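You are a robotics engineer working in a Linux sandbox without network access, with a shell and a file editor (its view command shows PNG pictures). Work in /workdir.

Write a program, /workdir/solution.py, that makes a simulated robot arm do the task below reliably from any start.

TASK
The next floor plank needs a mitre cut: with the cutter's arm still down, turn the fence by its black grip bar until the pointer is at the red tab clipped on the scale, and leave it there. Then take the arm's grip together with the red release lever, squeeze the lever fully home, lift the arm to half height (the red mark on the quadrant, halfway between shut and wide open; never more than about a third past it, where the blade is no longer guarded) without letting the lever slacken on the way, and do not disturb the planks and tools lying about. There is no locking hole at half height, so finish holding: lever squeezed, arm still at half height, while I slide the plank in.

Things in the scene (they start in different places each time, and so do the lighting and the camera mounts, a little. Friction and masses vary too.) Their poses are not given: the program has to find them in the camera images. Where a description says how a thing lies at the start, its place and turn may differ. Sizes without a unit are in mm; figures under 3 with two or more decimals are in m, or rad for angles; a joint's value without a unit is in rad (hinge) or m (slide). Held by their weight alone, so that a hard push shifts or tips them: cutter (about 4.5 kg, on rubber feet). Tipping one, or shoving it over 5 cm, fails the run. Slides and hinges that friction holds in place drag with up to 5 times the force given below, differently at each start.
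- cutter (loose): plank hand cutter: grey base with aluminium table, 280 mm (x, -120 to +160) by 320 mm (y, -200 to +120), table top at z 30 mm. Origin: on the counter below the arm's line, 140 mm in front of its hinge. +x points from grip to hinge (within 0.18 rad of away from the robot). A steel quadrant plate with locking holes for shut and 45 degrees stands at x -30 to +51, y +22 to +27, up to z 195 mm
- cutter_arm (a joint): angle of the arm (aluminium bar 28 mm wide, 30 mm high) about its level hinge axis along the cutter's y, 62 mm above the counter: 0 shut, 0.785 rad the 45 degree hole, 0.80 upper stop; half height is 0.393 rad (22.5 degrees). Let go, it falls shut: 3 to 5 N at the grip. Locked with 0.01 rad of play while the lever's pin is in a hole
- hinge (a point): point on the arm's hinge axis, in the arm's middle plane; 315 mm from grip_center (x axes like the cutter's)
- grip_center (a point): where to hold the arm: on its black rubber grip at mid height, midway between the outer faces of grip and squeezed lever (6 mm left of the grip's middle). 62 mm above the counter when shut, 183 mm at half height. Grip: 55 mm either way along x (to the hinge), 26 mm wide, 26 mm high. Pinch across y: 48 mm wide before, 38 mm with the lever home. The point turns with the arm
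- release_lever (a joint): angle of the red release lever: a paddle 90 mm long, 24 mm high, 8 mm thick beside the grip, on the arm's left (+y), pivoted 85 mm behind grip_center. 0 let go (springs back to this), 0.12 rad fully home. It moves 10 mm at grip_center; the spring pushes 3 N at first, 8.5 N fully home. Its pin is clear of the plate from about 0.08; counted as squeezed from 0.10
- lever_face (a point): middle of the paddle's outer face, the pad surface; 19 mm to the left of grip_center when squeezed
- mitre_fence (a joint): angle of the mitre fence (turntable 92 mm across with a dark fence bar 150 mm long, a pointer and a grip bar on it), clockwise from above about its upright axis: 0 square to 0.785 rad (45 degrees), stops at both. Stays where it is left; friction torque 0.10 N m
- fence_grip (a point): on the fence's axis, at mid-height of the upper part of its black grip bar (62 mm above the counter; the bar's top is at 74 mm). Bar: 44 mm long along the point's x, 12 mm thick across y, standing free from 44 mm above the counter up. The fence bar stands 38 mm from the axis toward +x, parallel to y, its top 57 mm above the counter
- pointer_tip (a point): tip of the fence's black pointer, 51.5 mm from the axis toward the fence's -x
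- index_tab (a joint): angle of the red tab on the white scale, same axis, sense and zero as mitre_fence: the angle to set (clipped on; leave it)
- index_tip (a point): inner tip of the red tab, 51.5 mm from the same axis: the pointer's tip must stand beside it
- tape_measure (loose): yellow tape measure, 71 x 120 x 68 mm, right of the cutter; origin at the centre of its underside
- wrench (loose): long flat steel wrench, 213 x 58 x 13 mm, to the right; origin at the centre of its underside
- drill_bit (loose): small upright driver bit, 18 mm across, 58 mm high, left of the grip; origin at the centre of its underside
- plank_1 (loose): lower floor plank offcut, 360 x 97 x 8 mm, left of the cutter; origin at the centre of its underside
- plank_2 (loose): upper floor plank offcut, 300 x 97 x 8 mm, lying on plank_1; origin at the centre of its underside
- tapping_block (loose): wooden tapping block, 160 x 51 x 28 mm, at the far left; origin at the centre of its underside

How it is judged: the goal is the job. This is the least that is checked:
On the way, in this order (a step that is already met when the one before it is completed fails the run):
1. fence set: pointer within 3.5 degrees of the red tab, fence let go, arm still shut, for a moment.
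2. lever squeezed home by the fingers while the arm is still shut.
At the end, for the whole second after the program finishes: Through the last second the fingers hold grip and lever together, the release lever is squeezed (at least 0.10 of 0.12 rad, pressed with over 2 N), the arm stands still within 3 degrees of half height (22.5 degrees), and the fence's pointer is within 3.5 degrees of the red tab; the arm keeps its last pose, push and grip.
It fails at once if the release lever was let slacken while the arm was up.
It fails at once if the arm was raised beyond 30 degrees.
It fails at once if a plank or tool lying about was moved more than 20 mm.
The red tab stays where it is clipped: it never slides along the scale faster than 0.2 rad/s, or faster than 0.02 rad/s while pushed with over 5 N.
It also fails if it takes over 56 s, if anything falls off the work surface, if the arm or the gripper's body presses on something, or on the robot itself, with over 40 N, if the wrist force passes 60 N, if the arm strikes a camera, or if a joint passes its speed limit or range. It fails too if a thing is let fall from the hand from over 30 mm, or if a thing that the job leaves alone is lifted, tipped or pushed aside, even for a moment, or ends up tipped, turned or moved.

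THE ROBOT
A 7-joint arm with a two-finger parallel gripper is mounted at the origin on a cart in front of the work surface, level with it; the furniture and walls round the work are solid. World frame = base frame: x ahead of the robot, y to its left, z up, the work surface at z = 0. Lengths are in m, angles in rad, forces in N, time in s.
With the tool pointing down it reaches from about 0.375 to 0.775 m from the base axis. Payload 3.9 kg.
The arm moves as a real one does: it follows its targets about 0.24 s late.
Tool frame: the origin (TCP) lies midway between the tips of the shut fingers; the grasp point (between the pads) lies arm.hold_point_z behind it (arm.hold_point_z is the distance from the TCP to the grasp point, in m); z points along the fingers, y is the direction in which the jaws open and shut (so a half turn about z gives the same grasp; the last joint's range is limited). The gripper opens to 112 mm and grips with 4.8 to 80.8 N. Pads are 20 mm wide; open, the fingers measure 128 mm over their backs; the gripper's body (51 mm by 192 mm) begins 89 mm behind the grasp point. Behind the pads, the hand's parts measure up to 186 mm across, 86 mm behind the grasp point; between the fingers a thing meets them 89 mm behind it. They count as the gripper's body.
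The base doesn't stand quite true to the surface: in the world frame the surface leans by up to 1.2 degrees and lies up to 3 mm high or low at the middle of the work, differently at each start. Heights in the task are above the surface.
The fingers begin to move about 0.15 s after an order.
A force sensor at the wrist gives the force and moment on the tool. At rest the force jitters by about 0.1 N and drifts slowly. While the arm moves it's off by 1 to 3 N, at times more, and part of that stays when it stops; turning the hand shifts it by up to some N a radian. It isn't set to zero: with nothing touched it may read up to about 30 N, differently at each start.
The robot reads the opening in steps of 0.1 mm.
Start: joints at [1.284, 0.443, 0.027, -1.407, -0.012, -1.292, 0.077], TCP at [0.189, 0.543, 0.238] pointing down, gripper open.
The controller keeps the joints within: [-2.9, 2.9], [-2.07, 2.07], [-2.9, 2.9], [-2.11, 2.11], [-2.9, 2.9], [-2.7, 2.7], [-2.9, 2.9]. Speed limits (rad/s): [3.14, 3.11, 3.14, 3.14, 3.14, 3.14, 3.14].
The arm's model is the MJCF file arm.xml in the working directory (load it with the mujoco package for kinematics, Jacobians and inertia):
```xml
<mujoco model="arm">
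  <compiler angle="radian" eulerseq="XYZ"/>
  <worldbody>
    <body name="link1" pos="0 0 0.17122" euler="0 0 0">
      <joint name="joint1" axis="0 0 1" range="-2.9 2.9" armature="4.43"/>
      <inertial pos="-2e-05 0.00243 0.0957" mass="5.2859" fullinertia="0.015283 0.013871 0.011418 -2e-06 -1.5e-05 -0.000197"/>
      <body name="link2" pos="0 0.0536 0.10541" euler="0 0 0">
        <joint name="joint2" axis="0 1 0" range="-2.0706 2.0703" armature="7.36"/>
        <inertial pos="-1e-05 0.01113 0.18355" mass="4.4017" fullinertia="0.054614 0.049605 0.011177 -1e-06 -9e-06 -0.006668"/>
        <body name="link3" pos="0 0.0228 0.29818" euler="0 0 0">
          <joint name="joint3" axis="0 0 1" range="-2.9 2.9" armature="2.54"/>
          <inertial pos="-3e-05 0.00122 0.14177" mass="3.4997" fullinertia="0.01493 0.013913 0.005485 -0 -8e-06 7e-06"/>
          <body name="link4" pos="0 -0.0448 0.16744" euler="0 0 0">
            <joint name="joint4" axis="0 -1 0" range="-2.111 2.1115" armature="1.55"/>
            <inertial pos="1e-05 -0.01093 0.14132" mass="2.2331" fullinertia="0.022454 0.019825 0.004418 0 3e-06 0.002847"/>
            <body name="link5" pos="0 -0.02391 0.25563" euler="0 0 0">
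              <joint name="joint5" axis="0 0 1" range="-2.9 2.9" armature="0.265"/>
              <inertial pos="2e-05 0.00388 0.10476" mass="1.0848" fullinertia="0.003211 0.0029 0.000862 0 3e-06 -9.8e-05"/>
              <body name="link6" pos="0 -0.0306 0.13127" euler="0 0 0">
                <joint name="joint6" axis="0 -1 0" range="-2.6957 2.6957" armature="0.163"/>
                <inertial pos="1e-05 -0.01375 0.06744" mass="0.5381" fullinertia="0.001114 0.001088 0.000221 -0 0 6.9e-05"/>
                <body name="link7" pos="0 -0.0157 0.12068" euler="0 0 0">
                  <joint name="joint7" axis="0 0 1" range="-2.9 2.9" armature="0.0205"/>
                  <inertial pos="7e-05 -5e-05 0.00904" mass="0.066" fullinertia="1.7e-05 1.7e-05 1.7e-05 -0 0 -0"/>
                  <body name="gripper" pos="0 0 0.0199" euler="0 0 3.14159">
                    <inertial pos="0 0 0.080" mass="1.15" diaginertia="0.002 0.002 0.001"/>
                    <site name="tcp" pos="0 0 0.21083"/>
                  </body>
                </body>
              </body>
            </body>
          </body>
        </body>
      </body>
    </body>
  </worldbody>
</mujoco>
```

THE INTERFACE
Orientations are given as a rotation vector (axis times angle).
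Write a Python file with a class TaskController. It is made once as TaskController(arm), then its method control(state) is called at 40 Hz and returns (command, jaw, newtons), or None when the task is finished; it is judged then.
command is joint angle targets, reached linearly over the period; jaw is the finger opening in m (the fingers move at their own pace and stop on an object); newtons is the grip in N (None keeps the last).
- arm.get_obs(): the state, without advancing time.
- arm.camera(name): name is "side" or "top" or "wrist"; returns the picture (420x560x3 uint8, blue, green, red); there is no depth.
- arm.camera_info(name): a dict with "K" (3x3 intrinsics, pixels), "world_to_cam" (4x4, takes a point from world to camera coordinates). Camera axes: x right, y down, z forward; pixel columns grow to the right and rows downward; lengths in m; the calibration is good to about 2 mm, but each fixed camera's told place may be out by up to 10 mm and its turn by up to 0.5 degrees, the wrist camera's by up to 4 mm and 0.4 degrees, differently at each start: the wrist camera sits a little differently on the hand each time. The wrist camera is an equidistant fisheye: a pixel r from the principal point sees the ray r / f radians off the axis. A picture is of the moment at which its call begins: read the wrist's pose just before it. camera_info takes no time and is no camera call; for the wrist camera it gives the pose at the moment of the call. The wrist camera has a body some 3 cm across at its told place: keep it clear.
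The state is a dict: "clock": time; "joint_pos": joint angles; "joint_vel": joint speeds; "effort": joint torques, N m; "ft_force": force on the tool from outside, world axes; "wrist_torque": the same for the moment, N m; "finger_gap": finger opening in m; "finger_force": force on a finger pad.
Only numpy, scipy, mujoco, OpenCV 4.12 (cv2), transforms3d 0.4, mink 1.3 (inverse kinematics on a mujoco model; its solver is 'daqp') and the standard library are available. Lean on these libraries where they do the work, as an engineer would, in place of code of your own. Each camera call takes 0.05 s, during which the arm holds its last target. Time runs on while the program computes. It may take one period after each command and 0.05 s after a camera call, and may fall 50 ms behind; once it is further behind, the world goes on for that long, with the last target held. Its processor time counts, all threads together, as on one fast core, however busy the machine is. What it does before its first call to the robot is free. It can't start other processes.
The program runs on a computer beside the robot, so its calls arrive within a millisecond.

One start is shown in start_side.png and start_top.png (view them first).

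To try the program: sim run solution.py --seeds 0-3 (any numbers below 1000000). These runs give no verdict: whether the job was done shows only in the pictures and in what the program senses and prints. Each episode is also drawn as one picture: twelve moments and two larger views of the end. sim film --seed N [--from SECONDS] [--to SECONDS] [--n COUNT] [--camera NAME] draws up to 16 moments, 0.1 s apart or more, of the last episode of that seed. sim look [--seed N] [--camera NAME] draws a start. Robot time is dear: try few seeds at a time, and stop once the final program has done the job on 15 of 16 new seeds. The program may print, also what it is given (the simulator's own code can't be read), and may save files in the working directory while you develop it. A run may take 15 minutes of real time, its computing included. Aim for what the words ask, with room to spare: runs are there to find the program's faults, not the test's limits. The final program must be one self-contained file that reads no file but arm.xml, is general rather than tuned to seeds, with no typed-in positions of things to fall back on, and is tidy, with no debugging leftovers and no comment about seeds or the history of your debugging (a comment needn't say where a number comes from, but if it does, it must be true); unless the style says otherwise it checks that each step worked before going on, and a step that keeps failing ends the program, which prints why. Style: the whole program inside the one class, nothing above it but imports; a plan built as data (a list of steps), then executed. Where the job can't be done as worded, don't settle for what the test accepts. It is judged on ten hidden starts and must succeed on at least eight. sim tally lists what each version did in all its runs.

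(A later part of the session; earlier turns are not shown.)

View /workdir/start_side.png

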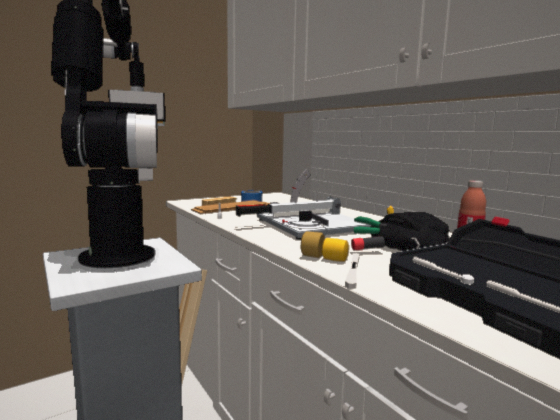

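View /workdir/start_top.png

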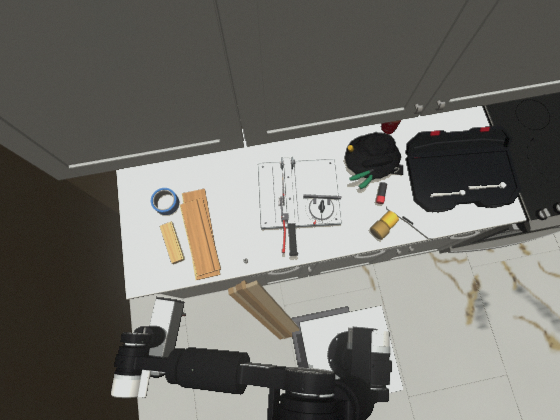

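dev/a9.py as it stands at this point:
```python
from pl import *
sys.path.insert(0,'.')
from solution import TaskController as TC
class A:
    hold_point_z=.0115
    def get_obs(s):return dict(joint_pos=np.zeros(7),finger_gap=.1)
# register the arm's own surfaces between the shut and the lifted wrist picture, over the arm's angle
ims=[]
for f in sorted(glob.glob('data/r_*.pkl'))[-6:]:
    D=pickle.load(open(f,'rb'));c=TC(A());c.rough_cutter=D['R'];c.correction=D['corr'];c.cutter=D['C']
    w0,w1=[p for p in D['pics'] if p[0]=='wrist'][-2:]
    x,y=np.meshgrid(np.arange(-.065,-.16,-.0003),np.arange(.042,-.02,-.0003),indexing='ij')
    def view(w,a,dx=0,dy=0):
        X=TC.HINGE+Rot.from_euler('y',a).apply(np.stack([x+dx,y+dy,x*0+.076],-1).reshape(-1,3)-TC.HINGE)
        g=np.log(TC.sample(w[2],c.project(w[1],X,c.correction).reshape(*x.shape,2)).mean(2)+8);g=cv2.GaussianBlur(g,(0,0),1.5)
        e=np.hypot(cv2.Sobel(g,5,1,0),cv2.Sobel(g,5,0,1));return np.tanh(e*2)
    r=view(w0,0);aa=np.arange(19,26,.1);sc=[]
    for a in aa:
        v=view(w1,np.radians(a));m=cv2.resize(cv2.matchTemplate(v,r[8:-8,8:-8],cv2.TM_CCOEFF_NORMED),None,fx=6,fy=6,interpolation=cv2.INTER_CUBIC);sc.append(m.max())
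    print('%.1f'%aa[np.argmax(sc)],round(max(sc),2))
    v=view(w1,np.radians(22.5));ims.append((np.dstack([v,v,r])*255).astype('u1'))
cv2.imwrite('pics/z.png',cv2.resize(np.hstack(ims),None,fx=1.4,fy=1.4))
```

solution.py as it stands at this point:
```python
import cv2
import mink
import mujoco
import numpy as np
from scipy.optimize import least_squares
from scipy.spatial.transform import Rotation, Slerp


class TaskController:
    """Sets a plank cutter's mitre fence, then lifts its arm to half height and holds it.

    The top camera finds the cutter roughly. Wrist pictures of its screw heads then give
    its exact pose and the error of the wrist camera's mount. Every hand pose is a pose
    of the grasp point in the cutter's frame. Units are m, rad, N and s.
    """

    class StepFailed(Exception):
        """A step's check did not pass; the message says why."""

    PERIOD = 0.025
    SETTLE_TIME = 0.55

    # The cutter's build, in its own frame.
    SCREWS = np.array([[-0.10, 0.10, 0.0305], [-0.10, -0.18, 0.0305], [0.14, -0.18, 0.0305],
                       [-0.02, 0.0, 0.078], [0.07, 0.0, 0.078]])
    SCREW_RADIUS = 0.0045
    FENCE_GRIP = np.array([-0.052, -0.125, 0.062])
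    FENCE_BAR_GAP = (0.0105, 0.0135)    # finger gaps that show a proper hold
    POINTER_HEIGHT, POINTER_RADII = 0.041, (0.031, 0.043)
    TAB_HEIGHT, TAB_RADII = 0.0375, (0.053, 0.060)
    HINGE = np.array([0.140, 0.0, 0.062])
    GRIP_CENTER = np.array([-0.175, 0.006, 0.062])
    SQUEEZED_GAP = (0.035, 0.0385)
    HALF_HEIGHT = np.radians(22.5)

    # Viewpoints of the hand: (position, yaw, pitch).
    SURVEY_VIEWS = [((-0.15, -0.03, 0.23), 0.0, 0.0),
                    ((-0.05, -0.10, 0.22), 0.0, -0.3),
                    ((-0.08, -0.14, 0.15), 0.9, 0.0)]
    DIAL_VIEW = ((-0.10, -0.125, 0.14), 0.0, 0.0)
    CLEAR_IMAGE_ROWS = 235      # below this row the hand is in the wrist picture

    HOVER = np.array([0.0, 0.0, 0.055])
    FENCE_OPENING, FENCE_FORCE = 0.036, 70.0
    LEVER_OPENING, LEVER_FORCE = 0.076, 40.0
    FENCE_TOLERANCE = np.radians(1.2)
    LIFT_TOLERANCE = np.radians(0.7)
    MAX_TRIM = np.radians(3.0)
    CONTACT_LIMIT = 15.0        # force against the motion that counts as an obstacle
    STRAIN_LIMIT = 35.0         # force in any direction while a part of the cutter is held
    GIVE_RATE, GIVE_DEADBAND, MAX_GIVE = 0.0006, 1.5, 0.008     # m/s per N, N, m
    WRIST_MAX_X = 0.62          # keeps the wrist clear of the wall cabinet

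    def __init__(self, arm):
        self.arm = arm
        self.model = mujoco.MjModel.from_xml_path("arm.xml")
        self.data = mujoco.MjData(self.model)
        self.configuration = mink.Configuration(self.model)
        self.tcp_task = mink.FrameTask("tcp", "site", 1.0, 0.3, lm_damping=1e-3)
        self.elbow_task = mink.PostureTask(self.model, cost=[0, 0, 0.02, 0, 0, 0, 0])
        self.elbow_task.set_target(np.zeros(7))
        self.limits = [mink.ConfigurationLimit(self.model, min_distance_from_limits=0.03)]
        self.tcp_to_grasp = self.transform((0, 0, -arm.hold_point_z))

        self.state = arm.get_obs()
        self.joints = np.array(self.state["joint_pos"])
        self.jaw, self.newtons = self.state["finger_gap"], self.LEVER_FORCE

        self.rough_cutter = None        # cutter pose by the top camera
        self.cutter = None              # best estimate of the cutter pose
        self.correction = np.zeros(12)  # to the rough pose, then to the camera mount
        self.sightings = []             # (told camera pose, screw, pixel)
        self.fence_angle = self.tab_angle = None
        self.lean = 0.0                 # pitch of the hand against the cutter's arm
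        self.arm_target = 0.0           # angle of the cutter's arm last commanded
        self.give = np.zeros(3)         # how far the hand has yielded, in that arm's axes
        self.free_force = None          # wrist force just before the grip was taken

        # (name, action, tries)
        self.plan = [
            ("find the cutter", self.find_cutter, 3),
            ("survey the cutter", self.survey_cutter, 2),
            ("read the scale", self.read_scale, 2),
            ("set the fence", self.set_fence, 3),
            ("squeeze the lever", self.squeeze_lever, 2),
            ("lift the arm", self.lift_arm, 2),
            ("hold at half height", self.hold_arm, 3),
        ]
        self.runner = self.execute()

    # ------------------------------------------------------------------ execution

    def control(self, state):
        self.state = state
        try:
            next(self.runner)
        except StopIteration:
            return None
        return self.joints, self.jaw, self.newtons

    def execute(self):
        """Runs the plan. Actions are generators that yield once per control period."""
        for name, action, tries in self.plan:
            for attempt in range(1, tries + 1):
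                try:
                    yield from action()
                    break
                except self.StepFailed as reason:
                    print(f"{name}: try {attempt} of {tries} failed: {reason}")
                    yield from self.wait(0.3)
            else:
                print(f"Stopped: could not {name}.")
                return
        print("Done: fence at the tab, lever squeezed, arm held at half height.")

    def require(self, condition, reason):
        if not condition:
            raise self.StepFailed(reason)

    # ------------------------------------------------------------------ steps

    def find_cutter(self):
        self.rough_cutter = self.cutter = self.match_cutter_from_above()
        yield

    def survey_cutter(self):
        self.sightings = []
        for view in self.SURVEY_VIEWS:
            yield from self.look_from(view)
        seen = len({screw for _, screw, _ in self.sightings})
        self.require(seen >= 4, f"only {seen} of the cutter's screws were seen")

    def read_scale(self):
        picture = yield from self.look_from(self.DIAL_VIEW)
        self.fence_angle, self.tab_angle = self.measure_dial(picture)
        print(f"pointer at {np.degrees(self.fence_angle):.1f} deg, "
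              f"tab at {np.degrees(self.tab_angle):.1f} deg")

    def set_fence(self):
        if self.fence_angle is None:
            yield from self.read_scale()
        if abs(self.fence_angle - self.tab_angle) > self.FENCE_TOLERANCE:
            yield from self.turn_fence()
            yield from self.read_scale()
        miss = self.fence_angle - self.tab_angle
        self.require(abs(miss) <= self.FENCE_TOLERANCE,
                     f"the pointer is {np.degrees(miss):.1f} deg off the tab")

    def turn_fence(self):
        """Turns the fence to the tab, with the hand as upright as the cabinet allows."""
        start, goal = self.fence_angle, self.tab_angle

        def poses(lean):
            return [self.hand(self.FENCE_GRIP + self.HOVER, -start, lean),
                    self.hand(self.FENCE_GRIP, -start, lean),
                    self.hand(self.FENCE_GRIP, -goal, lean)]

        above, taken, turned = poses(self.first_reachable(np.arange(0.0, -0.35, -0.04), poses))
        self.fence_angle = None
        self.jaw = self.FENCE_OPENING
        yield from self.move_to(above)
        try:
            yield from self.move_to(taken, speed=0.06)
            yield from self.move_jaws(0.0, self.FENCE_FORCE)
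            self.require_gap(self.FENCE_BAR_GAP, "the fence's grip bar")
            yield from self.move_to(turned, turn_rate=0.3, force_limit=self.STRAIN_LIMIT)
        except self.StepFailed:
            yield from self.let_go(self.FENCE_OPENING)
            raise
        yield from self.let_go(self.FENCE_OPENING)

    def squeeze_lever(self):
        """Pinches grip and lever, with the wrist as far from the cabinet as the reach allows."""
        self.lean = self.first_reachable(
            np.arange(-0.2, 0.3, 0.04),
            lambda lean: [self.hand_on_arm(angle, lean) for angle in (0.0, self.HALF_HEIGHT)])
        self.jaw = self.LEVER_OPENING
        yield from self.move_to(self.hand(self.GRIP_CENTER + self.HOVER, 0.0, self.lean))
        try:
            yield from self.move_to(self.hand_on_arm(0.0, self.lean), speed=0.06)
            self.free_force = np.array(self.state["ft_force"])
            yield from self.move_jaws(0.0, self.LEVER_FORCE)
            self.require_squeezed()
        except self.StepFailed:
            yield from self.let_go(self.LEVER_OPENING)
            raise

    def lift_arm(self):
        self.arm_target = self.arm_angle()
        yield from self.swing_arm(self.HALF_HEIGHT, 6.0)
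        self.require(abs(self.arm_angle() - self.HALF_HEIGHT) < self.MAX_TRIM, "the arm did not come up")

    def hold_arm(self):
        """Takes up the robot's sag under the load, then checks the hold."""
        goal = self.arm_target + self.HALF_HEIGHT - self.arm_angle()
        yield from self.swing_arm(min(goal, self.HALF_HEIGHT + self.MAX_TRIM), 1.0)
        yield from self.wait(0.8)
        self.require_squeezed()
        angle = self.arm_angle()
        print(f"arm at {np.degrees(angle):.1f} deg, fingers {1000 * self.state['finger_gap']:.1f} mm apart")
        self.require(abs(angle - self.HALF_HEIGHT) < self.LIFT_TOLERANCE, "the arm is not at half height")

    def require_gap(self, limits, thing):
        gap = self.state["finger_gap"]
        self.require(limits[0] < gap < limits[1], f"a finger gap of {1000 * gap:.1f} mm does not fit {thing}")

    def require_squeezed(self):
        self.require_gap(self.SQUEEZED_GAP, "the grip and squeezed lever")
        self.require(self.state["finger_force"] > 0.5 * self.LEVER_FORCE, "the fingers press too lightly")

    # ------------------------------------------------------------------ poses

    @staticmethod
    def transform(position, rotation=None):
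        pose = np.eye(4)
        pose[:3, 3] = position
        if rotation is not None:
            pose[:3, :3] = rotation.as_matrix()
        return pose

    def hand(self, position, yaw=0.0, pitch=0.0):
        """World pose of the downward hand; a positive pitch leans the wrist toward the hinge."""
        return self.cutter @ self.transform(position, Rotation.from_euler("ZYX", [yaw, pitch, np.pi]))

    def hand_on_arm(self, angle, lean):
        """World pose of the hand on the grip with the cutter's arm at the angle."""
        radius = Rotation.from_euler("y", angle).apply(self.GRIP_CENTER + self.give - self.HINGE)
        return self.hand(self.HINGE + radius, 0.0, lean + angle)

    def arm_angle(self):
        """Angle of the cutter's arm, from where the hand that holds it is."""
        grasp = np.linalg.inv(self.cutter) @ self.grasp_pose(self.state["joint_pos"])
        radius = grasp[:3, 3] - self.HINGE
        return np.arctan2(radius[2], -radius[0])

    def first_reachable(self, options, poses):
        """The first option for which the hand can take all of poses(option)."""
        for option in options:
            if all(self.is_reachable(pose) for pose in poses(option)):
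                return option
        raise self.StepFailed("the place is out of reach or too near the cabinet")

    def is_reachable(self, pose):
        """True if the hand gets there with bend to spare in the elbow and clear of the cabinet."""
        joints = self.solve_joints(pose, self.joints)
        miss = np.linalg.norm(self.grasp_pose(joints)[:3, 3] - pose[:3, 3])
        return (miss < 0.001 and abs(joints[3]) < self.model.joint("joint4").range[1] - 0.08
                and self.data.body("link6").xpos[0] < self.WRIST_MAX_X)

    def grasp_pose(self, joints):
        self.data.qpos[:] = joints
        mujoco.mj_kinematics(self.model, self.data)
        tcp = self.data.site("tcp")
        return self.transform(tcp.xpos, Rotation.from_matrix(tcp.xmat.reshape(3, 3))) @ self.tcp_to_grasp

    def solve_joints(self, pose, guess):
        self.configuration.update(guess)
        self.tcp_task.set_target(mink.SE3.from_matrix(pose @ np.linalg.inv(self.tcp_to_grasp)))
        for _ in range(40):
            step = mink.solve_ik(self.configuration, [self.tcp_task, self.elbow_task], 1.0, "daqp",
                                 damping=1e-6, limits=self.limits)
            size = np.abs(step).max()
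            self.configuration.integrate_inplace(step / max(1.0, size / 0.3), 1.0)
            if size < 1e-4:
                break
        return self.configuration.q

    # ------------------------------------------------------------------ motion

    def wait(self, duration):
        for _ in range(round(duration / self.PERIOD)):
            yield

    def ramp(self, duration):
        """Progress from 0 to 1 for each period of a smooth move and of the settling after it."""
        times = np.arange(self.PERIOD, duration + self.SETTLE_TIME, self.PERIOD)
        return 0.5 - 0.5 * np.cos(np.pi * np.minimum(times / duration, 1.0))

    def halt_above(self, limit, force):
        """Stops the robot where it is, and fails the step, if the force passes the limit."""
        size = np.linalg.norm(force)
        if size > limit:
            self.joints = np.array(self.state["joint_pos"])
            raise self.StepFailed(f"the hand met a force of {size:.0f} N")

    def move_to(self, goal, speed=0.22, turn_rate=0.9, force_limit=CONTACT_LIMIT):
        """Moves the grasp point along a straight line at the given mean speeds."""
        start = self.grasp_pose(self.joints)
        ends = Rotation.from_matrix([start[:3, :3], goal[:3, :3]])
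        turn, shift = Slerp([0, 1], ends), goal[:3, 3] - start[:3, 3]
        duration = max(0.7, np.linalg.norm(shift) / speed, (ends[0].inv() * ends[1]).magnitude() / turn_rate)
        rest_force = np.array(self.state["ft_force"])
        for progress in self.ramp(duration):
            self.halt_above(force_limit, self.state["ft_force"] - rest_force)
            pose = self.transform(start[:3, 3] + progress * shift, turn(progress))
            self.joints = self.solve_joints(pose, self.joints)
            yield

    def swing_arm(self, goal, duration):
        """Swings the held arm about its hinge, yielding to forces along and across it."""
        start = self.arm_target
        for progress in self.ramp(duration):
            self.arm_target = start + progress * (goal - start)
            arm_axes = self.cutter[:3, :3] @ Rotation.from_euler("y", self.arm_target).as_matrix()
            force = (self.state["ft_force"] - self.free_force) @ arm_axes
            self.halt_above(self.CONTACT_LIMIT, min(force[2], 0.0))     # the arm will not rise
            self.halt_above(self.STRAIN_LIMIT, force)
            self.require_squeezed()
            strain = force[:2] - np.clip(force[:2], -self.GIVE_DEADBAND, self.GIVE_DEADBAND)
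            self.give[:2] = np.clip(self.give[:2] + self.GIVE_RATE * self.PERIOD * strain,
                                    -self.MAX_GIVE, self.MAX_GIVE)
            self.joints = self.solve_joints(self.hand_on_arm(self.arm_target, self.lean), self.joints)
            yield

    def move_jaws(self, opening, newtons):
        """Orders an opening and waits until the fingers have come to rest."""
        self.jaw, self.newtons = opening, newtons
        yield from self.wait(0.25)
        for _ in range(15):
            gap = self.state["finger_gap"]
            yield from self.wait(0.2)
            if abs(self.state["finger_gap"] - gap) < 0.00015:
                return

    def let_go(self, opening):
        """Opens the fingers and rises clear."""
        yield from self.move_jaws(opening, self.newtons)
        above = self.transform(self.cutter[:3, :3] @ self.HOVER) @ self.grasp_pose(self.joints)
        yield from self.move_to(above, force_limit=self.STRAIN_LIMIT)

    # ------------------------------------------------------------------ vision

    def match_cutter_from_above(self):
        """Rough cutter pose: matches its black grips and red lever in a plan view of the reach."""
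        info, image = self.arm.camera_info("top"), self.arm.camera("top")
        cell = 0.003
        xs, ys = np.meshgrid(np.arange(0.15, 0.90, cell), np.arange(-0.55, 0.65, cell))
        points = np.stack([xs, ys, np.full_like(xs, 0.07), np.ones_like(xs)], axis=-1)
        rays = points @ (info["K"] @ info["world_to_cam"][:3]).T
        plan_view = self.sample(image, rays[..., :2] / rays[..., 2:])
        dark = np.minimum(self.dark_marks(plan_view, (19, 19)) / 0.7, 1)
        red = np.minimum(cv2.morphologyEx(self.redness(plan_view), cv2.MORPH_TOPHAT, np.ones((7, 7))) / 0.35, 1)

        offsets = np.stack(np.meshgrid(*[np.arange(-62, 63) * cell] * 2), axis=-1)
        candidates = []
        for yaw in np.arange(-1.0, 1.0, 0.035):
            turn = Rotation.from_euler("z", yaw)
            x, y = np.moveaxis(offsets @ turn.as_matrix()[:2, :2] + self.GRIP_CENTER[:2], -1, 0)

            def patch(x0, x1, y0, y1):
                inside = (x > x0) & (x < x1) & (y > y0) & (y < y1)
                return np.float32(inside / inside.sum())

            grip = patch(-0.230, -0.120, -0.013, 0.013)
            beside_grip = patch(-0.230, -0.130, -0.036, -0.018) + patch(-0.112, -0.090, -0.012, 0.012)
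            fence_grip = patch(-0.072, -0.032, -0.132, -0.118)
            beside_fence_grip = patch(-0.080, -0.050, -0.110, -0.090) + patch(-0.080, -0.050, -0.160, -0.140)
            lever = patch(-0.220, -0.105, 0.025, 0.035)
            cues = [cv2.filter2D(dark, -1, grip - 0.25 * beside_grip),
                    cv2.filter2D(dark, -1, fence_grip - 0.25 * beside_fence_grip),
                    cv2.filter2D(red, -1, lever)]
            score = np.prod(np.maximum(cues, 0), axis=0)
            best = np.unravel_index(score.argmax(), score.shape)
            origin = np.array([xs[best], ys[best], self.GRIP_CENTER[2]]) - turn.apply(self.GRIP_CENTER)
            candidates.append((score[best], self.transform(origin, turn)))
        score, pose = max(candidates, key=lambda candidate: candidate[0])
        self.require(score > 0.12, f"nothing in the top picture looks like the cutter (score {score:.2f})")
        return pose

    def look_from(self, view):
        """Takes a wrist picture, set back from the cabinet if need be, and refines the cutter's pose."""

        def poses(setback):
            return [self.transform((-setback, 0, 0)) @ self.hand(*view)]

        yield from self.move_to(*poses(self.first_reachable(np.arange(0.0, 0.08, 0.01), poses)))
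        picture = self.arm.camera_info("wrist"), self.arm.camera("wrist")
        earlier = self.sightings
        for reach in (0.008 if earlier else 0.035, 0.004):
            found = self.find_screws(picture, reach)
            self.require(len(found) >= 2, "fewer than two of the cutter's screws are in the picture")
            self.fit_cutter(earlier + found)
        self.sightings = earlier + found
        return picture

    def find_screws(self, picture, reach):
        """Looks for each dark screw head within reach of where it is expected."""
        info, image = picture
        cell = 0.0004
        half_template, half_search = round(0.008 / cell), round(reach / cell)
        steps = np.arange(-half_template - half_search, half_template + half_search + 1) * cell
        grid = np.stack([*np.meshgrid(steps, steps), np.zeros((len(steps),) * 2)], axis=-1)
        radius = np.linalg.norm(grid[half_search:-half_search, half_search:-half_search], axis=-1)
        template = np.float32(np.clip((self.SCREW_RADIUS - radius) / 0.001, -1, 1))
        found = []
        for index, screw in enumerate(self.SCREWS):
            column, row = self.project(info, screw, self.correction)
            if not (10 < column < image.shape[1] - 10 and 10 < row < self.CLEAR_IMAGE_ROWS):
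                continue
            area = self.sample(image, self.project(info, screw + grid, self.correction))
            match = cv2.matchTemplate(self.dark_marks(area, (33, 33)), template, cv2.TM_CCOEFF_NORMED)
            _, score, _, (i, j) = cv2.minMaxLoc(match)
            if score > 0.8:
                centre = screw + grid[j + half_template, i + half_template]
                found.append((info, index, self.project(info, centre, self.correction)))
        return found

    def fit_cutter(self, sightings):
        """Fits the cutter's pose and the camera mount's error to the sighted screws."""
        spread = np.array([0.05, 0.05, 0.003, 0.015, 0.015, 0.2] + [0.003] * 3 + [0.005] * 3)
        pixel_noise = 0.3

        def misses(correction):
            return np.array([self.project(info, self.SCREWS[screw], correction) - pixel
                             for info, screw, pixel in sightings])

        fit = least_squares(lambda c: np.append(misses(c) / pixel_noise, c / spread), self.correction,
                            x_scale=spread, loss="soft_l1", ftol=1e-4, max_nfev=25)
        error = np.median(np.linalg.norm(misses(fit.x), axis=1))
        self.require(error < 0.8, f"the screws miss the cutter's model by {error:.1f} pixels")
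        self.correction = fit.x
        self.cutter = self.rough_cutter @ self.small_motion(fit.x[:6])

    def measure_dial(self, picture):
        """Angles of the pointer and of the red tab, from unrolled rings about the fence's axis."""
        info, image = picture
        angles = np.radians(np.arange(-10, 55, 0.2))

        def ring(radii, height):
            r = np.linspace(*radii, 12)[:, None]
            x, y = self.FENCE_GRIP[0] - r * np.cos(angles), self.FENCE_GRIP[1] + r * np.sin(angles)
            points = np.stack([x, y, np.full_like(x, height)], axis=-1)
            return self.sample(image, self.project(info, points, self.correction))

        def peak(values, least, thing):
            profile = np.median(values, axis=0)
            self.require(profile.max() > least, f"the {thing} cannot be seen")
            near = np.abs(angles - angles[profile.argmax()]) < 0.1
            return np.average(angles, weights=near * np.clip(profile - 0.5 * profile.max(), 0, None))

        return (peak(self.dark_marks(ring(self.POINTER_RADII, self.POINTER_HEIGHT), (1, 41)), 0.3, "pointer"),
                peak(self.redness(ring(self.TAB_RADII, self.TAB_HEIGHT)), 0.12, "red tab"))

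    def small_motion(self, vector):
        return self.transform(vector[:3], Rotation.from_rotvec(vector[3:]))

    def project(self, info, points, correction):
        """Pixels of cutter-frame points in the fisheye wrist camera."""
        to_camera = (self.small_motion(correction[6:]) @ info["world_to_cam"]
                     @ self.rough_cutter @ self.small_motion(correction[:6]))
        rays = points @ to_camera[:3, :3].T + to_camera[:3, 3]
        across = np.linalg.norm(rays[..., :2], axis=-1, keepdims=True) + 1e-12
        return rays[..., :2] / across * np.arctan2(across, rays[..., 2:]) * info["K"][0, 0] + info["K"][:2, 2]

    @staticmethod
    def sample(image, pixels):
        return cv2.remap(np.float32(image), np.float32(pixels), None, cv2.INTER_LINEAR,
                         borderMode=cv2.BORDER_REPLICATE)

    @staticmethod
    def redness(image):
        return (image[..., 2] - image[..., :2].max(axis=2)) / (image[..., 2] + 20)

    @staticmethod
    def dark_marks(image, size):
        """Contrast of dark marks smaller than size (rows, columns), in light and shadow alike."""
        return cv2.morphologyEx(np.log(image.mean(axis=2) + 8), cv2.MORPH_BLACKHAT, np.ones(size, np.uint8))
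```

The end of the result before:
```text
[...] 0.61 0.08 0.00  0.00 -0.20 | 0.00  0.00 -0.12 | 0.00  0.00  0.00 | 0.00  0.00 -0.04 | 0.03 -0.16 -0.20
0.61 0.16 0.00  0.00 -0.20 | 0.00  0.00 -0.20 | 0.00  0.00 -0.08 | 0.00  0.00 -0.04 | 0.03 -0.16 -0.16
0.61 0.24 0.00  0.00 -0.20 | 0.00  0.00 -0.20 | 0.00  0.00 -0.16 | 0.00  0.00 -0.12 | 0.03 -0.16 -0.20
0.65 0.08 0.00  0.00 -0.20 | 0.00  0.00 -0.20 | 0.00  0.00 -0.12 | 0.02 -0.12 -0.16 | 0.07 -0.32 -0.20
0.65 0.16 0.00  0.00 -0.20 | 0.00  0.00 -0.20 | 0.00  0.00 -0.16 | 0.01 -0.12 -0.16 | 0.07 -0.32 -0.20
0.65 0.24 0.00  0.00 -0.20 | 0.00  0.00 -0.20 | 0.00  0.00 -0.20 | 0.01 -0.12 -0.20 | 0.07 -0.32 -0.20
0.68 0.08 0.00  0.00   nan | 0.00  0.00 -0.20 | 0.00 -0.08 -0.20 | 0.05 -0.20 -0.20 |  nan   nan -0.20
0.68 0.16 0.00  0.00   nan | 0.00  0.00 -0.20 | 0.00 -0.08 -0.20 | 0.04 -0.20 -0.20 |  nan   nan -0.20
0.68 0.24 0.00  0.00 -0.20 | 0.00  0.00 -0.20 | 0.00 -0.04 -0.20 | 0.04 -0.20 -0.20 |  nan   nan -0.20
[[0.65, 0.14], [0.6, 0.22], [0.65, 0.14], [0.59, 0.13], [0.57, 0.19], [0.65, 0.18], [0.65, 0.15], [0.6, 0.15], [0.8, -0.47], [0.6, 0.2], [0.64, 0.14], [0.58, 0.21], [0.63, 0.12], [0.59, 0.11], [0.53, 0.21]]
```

```bash
cd /workdir; python - <<'E'
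s=open('solution.py').read()
def rep(a,b):
    global s
    assert s.count(a)==1,a
    s=s.replace(a,b)
rep("np.arange(0.0, -0.35, -0.04), poses","self.FENCE_LEANS, poses")
rep("np.arange(0.0, 0.08, 0.01), poses","self.VIEW_SETBACKS, poses")
rep('''self.first_reachable(
            np.arange(-0.2, 0.3, 0.04),
            lambda''','''self.first_reachable(
            self.GRIP_LEANS, lambda''')
rep('''    HOVER =''','''    # Ways to fit between the robot's inner reach and the cabinet, in order of preference.
    VIEW_SETBACKS = sorted(np.linspace(-0.04, 0.08, 13), key=abs)
    FENCE_LEANS = sorted(np.linspace(-0.32, 0.32, 17), key=abs)
    GRIP_LEANS = np.linspace(-0.2, 0.32, 14)

    HOVER =''')
rep("as upright as the cabinet allows","as upright as the room allows")
rep("set back from the cabinet if need be","shifted into reach if need be")
open('solution.py','w').write(s)
E
cat solution.py dev/wrap.txt > dev/t.py; sim run dev/t.py --seeds 205,215; python dev/pl.py -2 -1; cp pics/z.png pics/z2.png; python dev/a9.py 2>&1| tail -2; python dev/au.py 2
```

View /workdir/pics/z2.png

View /workdir/pics/z.png

```text
seed 205: ran (30.32 s, 0.54 s of it while the program computed)
  peaks (forces smoothed over 0.04 s; joint_speed as a share of its limit): {'wrist_N': 9.22, 'joint_speed': 0.52}
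  printed:
    pointer at 2.8 deg, tab at 24.5 deg
    pointer at 24.1 deg, tab at 24.5 deg
    arm at 22.5 deg, fingers 36.8 mm apart
    Done: fence at the tab, lever squeezed, arm held at half height.
    corr [ 0.0028  0.0021 -0.0001  0.0023 -0.0029  0.026  -0.0024 -0.002  -0.0029  0.0026 -0.0008  0.0064] lean -0.2 n 15 C [ 0.6419  0.1414 -0.0001] -0.37904375560116127
seed 215: ran (45.18 s, 0.57 s of it while the program computed)
  peaks (forces smoothed over 0.04 s; joint_speed as a share of its limit): {'wrist_N': 40.14, 'joint_speed': 0.41}
  printed:
    pointer at 3.2 deg, tab at 23.0 deg
    set the fence: try 1 of 3 failed: the hand met a force of 35 N
    pointer at 8.6 deg, tab at 23.2 deg
    set the fence: try 2 of 3 failed: the hand met a force of 36 N
    pointer at 15.0 deg, tab at 23.1 deg
    pointer at 22.9 deg, tab at 23.1 deg
    arm at 22.5 deg, fingers 36.7 mm apart
    Done: fence at the tab, lever squeezed, arm held at half height.
    corr [-0.0019 -0.0059 -0.0024  0.0037  0.0227  0.0039 -0.0007 -0.0016  0.0001 -0.0036 -0.001   0.0016] lean -0.16 n 24 C [ 0.6041  0.2006 -0.0024] 0.6839100992765026
seed 205 drawn, picture: /workdir/pics/film_31_205.png
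seed 215 drawn, picture: /workdir/pics/film_31_215.png
2 run
22.6 0.76
22.4 0.68
C [0.642 0.141] yaw -0.38 shift px [0.0, 0.0] slip px [0 0] side 21.9(0.93) max 22.5 last1s 0.00 gap 36.8 minF 40 wristx 0.558 res 0.12/0.32 n15 lean -0.20
C [0.604 0.201] yaw 0.68 shift px [0.6, 0.3] slip px [0 0] side 18.8(0.80) max 22.5 last1s 0.03 gap 36.8 minF 40 wristx 0.618 res 0.05/0.47 n24 lean -0.16
```

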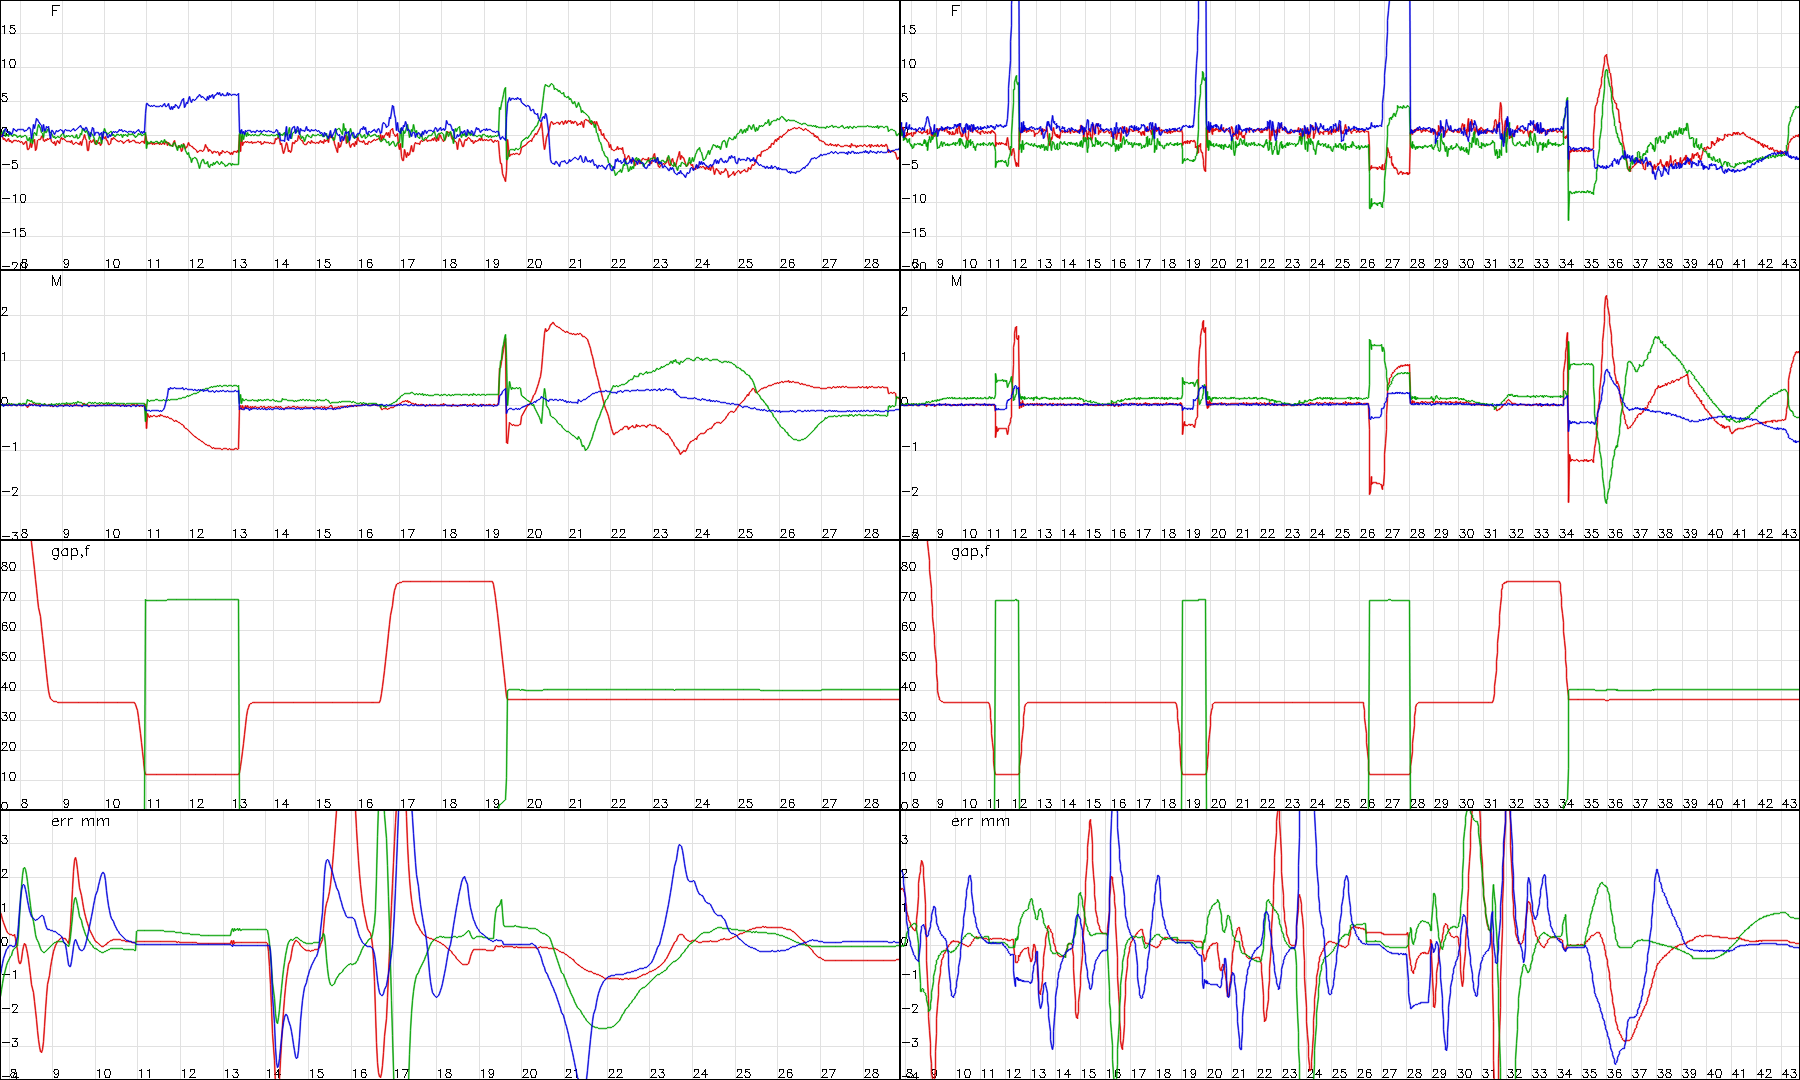

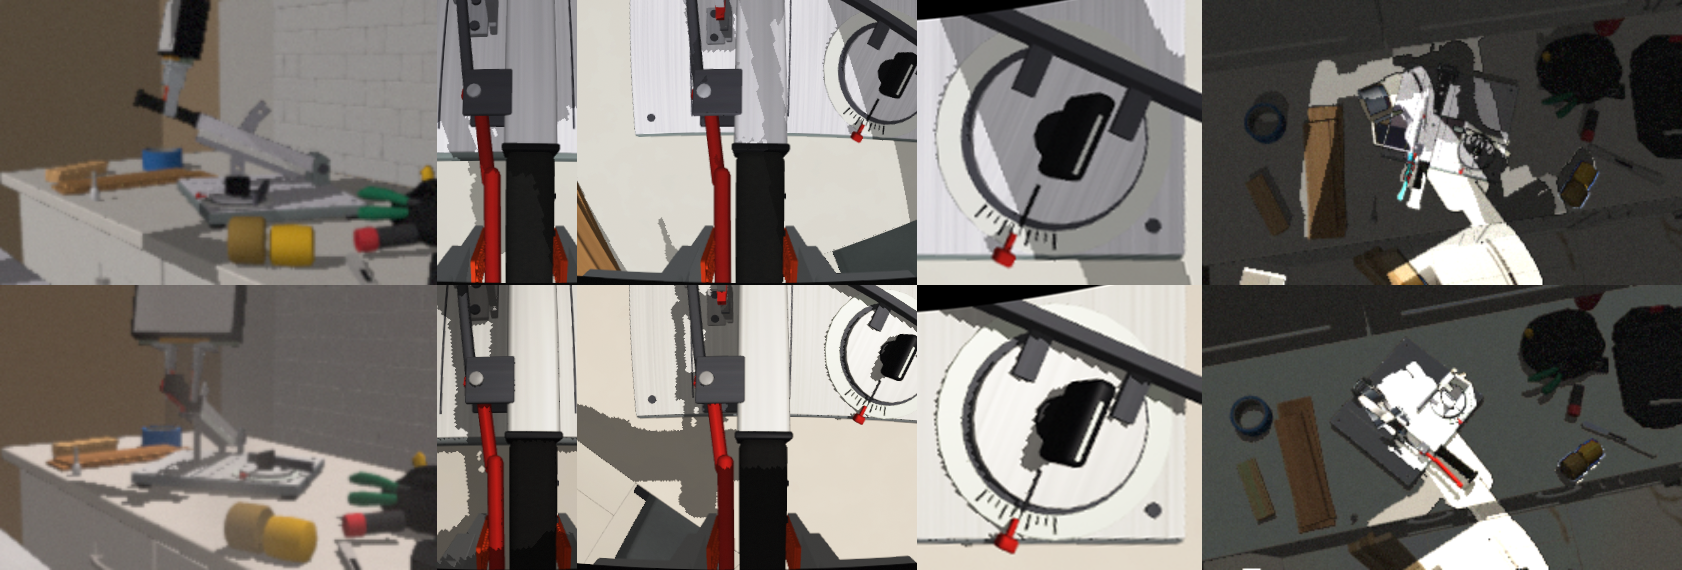

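```bash
cd /workdir; cat > dev/ed3.py <<'E'
s=open('solution.py').read()
def rep(a,b):
    global s
    assert s.count(a)==1,a
    s=s.replace(a,b)
def between(a,b,new):
    global s
    i=s.index(a);j=s.index(b,i);s=s[:i]+new+s[j:]
between("    def turn_fence","        except self.StepFailed",'''    def turn_fence(self):
        """Turns the fence to the tab, with the hand as upright as the room allows."""
        start, goal = self.fence_angle, self.tab_angle
        above = self.FENCE_GRIP + self.HOVER
        lean = self.first_reachable(
            self.FENCE_LEANS, lambda lean: [self.hand(point, -angle, lean)
                                            for point in (above, self.FENCE_GRIP) for angle in (start, goal)])
        self.fence_angle = None
        self.jaw = self.FENCE_OPENING
        yield from self.move_to(self.hand(above, -start, lean))
        try:
            yield from self.take(self.hand(self.FENCE_GRIP, -start, lean), self.FENCE_FORCE)
            self.require_gap(self.FENCE_BAR_GAP, "the fence's grip bar")
            yield from self.twist_fence(start, goal, lean)
''')
rep('''            yield from self.move_to(self.hand_on_arm(0.0, self.lean), speed=0.06)
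            self.free_force = np.array(self.state["ft_force"])
            yield from self.move_jaws(0.0, self.LEVER_FORCE)
''','''            yield from self.take(self.hand_on_arm(0.0, self.lean), self.LEVER_FORCE)
''')
rep('''    def swing_arm(''','''    def give_way(self, force, deadband):
        """Lets the hand drift with that part of the force which exceeds the deadband."""
        strain = force - np.clip(force, -deadband, deadband)
        self.give = np.clip(self.give + self.GIVE_RATE * self.PERIOD * strain, -self.MAX_GIVE, self.MAX_GIVE)

    def twist_fence(self, start, goal, lean):
        """Turns the held fence about its axis, yielding to forces in any direction."""
        for progress in self.ramp(max(1.0, abs(goal - start) / self.FENCE_TURN_RATE)):
            force = (self.state["ft_force"] - self.free_force) @ self.cutter[:3, :3]
            self.halt_above(self.STRAIN_LIMIT, force)
            self.give_way(force, self.FENCE_DEADBAND)
            angle = start + progress * (goal - start)
            self.joints = self.solve_joints(self.hand(self.FENCE_GRIP + self.give, -angle, lean), self.joints)
            yield

    def swing_arm(''')
between("            strain = force[:2]","            self.joints = self.solve_joints(self.hand_on_arm","            self.give_way(force * (1, 1, 0), self.LIFT_DEADBAND)\n")
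rep('''    def let_go(self, opening):
        """Opens the fingers and rises clear."""
''','''    def take(self, pose, newtons):
        """Lowers the open hand to the pose and closes it."""
        yield from self.move_to(pose, speed=0.06)
        self.free_force = np.array(self.state["ft_force"])
        yield from self.move_jaws(0.0, newtons)

    def let_go(self, opening):
        """Opens the fingers and rises clear."""
        self.give = np.zeros(3)
''')
rep("    GIVE_RATE, GIVE_DEADBAND, MAX_GIVE = 0.0006, 1.5, 0.008     # m/s per N, N, m\n","    GIVE_RATE, MAX_GIVE = 0.0006, 0.008         # m/s per N, m\n    FENCE_DEADBAND, LIFT_DEADBAND = 5.0, 1.5    # forces that the hand does not yield to\n")
rep("    FENCE_TOLERANCE =","    FENCE_TURN_RATE = 0.13\n    FENCE_TOLERANCE =")
rep("yielded, in that arm's axes","yielded to the part it holds")
rep("just before the grip was taken","just before the fingers closed")
rep("speed=0.22, turn_rate=0.9, force_limit","speed=0.22, force_limit")
rep("magnitude() / turn_rate)","magnitude() / self.TURN_RATE)")
rep("at the given mean speeds","at the given mean speed")
rep("    SETTLE_TIME = 0.55\n","    SETTLE_TIME = 0.55\n    TURN_RATE = 0.9\n")
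open('solution.py','w').write(s)
E
python dev/ed3.py; cat solution.py dev/wrap.txt > dev/t.py; sim run dev/t.py --seeds 215,210,100; python dev/pl.py -3 -2 -1; python dev/a9.py >/tmp/o; tail -3 /tmp/o; python dev/au.py 3; python dev/pl.py -3 -2 -1
```

View /workdir/pics/z.png

```text
seed 215: ran (31.82 s, 0.29 s of it while the program computed)
  peaks (forces smoothed over 0.04 s; joint_speed as a share of its limit): {'wrist_N': 26.95, 'joint_speed': 0.41}
  printed:
    pointer at 3.2 deg, tab at 23.0 deg
    pointer at 22.9 deg, tab at 23.1 deg
    arm at 22.5 deg, fingers 36.8 mm apart
    Done: fence at the tab, lever squeezed, arm held at half height.
    corr [-0.0018 -0.0059 -0.0025  0.0041  0.022   0.0039 -0.0008 -0.0017 -0.0001 -0.0038 -0.001   0.002 ] lean -0.16 n 16 C [ 0.6041  0.2006 -0.0025] 0.683941252024462
seed 210: ran (33.66 s, 0.41 s of it while the program computed)
  peaks (forces smoothed over 0.04 s; joint_speed as a share of its limit): {'wrist_N': 11.68, 'joint_speed': 0.42}
  printed:
    pointer at 0.1 deg, tab at 32.2 deg
    pointer at 31.9 deg, tab at 32.1 deg
    arm at 22.5 deg, fingers 36.8 mm apart
    Done: fence at the tab, lever squeezed, arm held at half height.
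    corr [ 0.0033  0.0168 -0.0012 -0.0081  0.0058  0.0248  0.0013  0.0021  0.0001  0.0033 -0.0005  0.001 ] lean -0.08000000000000002 n 17 C [ 0.6235  0.1482 -0.0012] 0.3197918087526852
seed 100: ran (32.41 s, 0.41 s of it while the program computed)
  peaks (forces smoothed over 0.04 s; joint_speed as a share of its limit): {'wrist_N': 14.59, 'joint_speed': 0.54}
  printed:
    pointer at 7.3 deg, tab at 33.1 deg
    pointer at 32.9 deg, tab at 33.0 deg
    arm at 22.5 deg, fingers 36.8 mm apart
    Done: fence at the tab, lever squeezed, arm held at half height.
    corr [-0.0037  0.0227 -0.0017 -0.0071  0.009   0.0503 -0.0001  0.0032 -0.0001  0.0037 -0.0019  0.0063] lean -0.2 n 17 C [ 0.6321  0.1225 -0.0017] -0.49475172817086727
seed 100 drawn, picture: /workdir/pics/film_34_100.png
seed 210 drawn, picture: /workdir/pics/film_34_210.png
seed 215 drawn, picture: /workdir/pics/film_34_215.png
3 run
22.5 0.69
22.5 0.78
22.3 0.74
C [0.604 0.201] yaw 0.68 shift px [0.6, 0.3] slip px [0 0] side 18.8(0.79) max 22.5 last1s 0.00 gap 37.0 minF 40 wristx 0.618 res 0.11/0.42 n16 lean -0.16
C [0.632 0.123] yaw -0.49 shift px [0.4, 0.6] slip px [0 0] side 22.2(0.88) max 22.5 last1s 0.01 gap 36.8 minF 40 wristx 0.561 res 0.23/0.43 n17 lean -0.20
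C [0.624 0.148] yaw 0.32 shift px [0.9, 0.3] slip px [0 0] side 20.3(0.91) max 22.5 last1s 0.02 gap 36.8 minF 40 wristx 0.614 res 0.08/0.27 n17 lean -0.08
```

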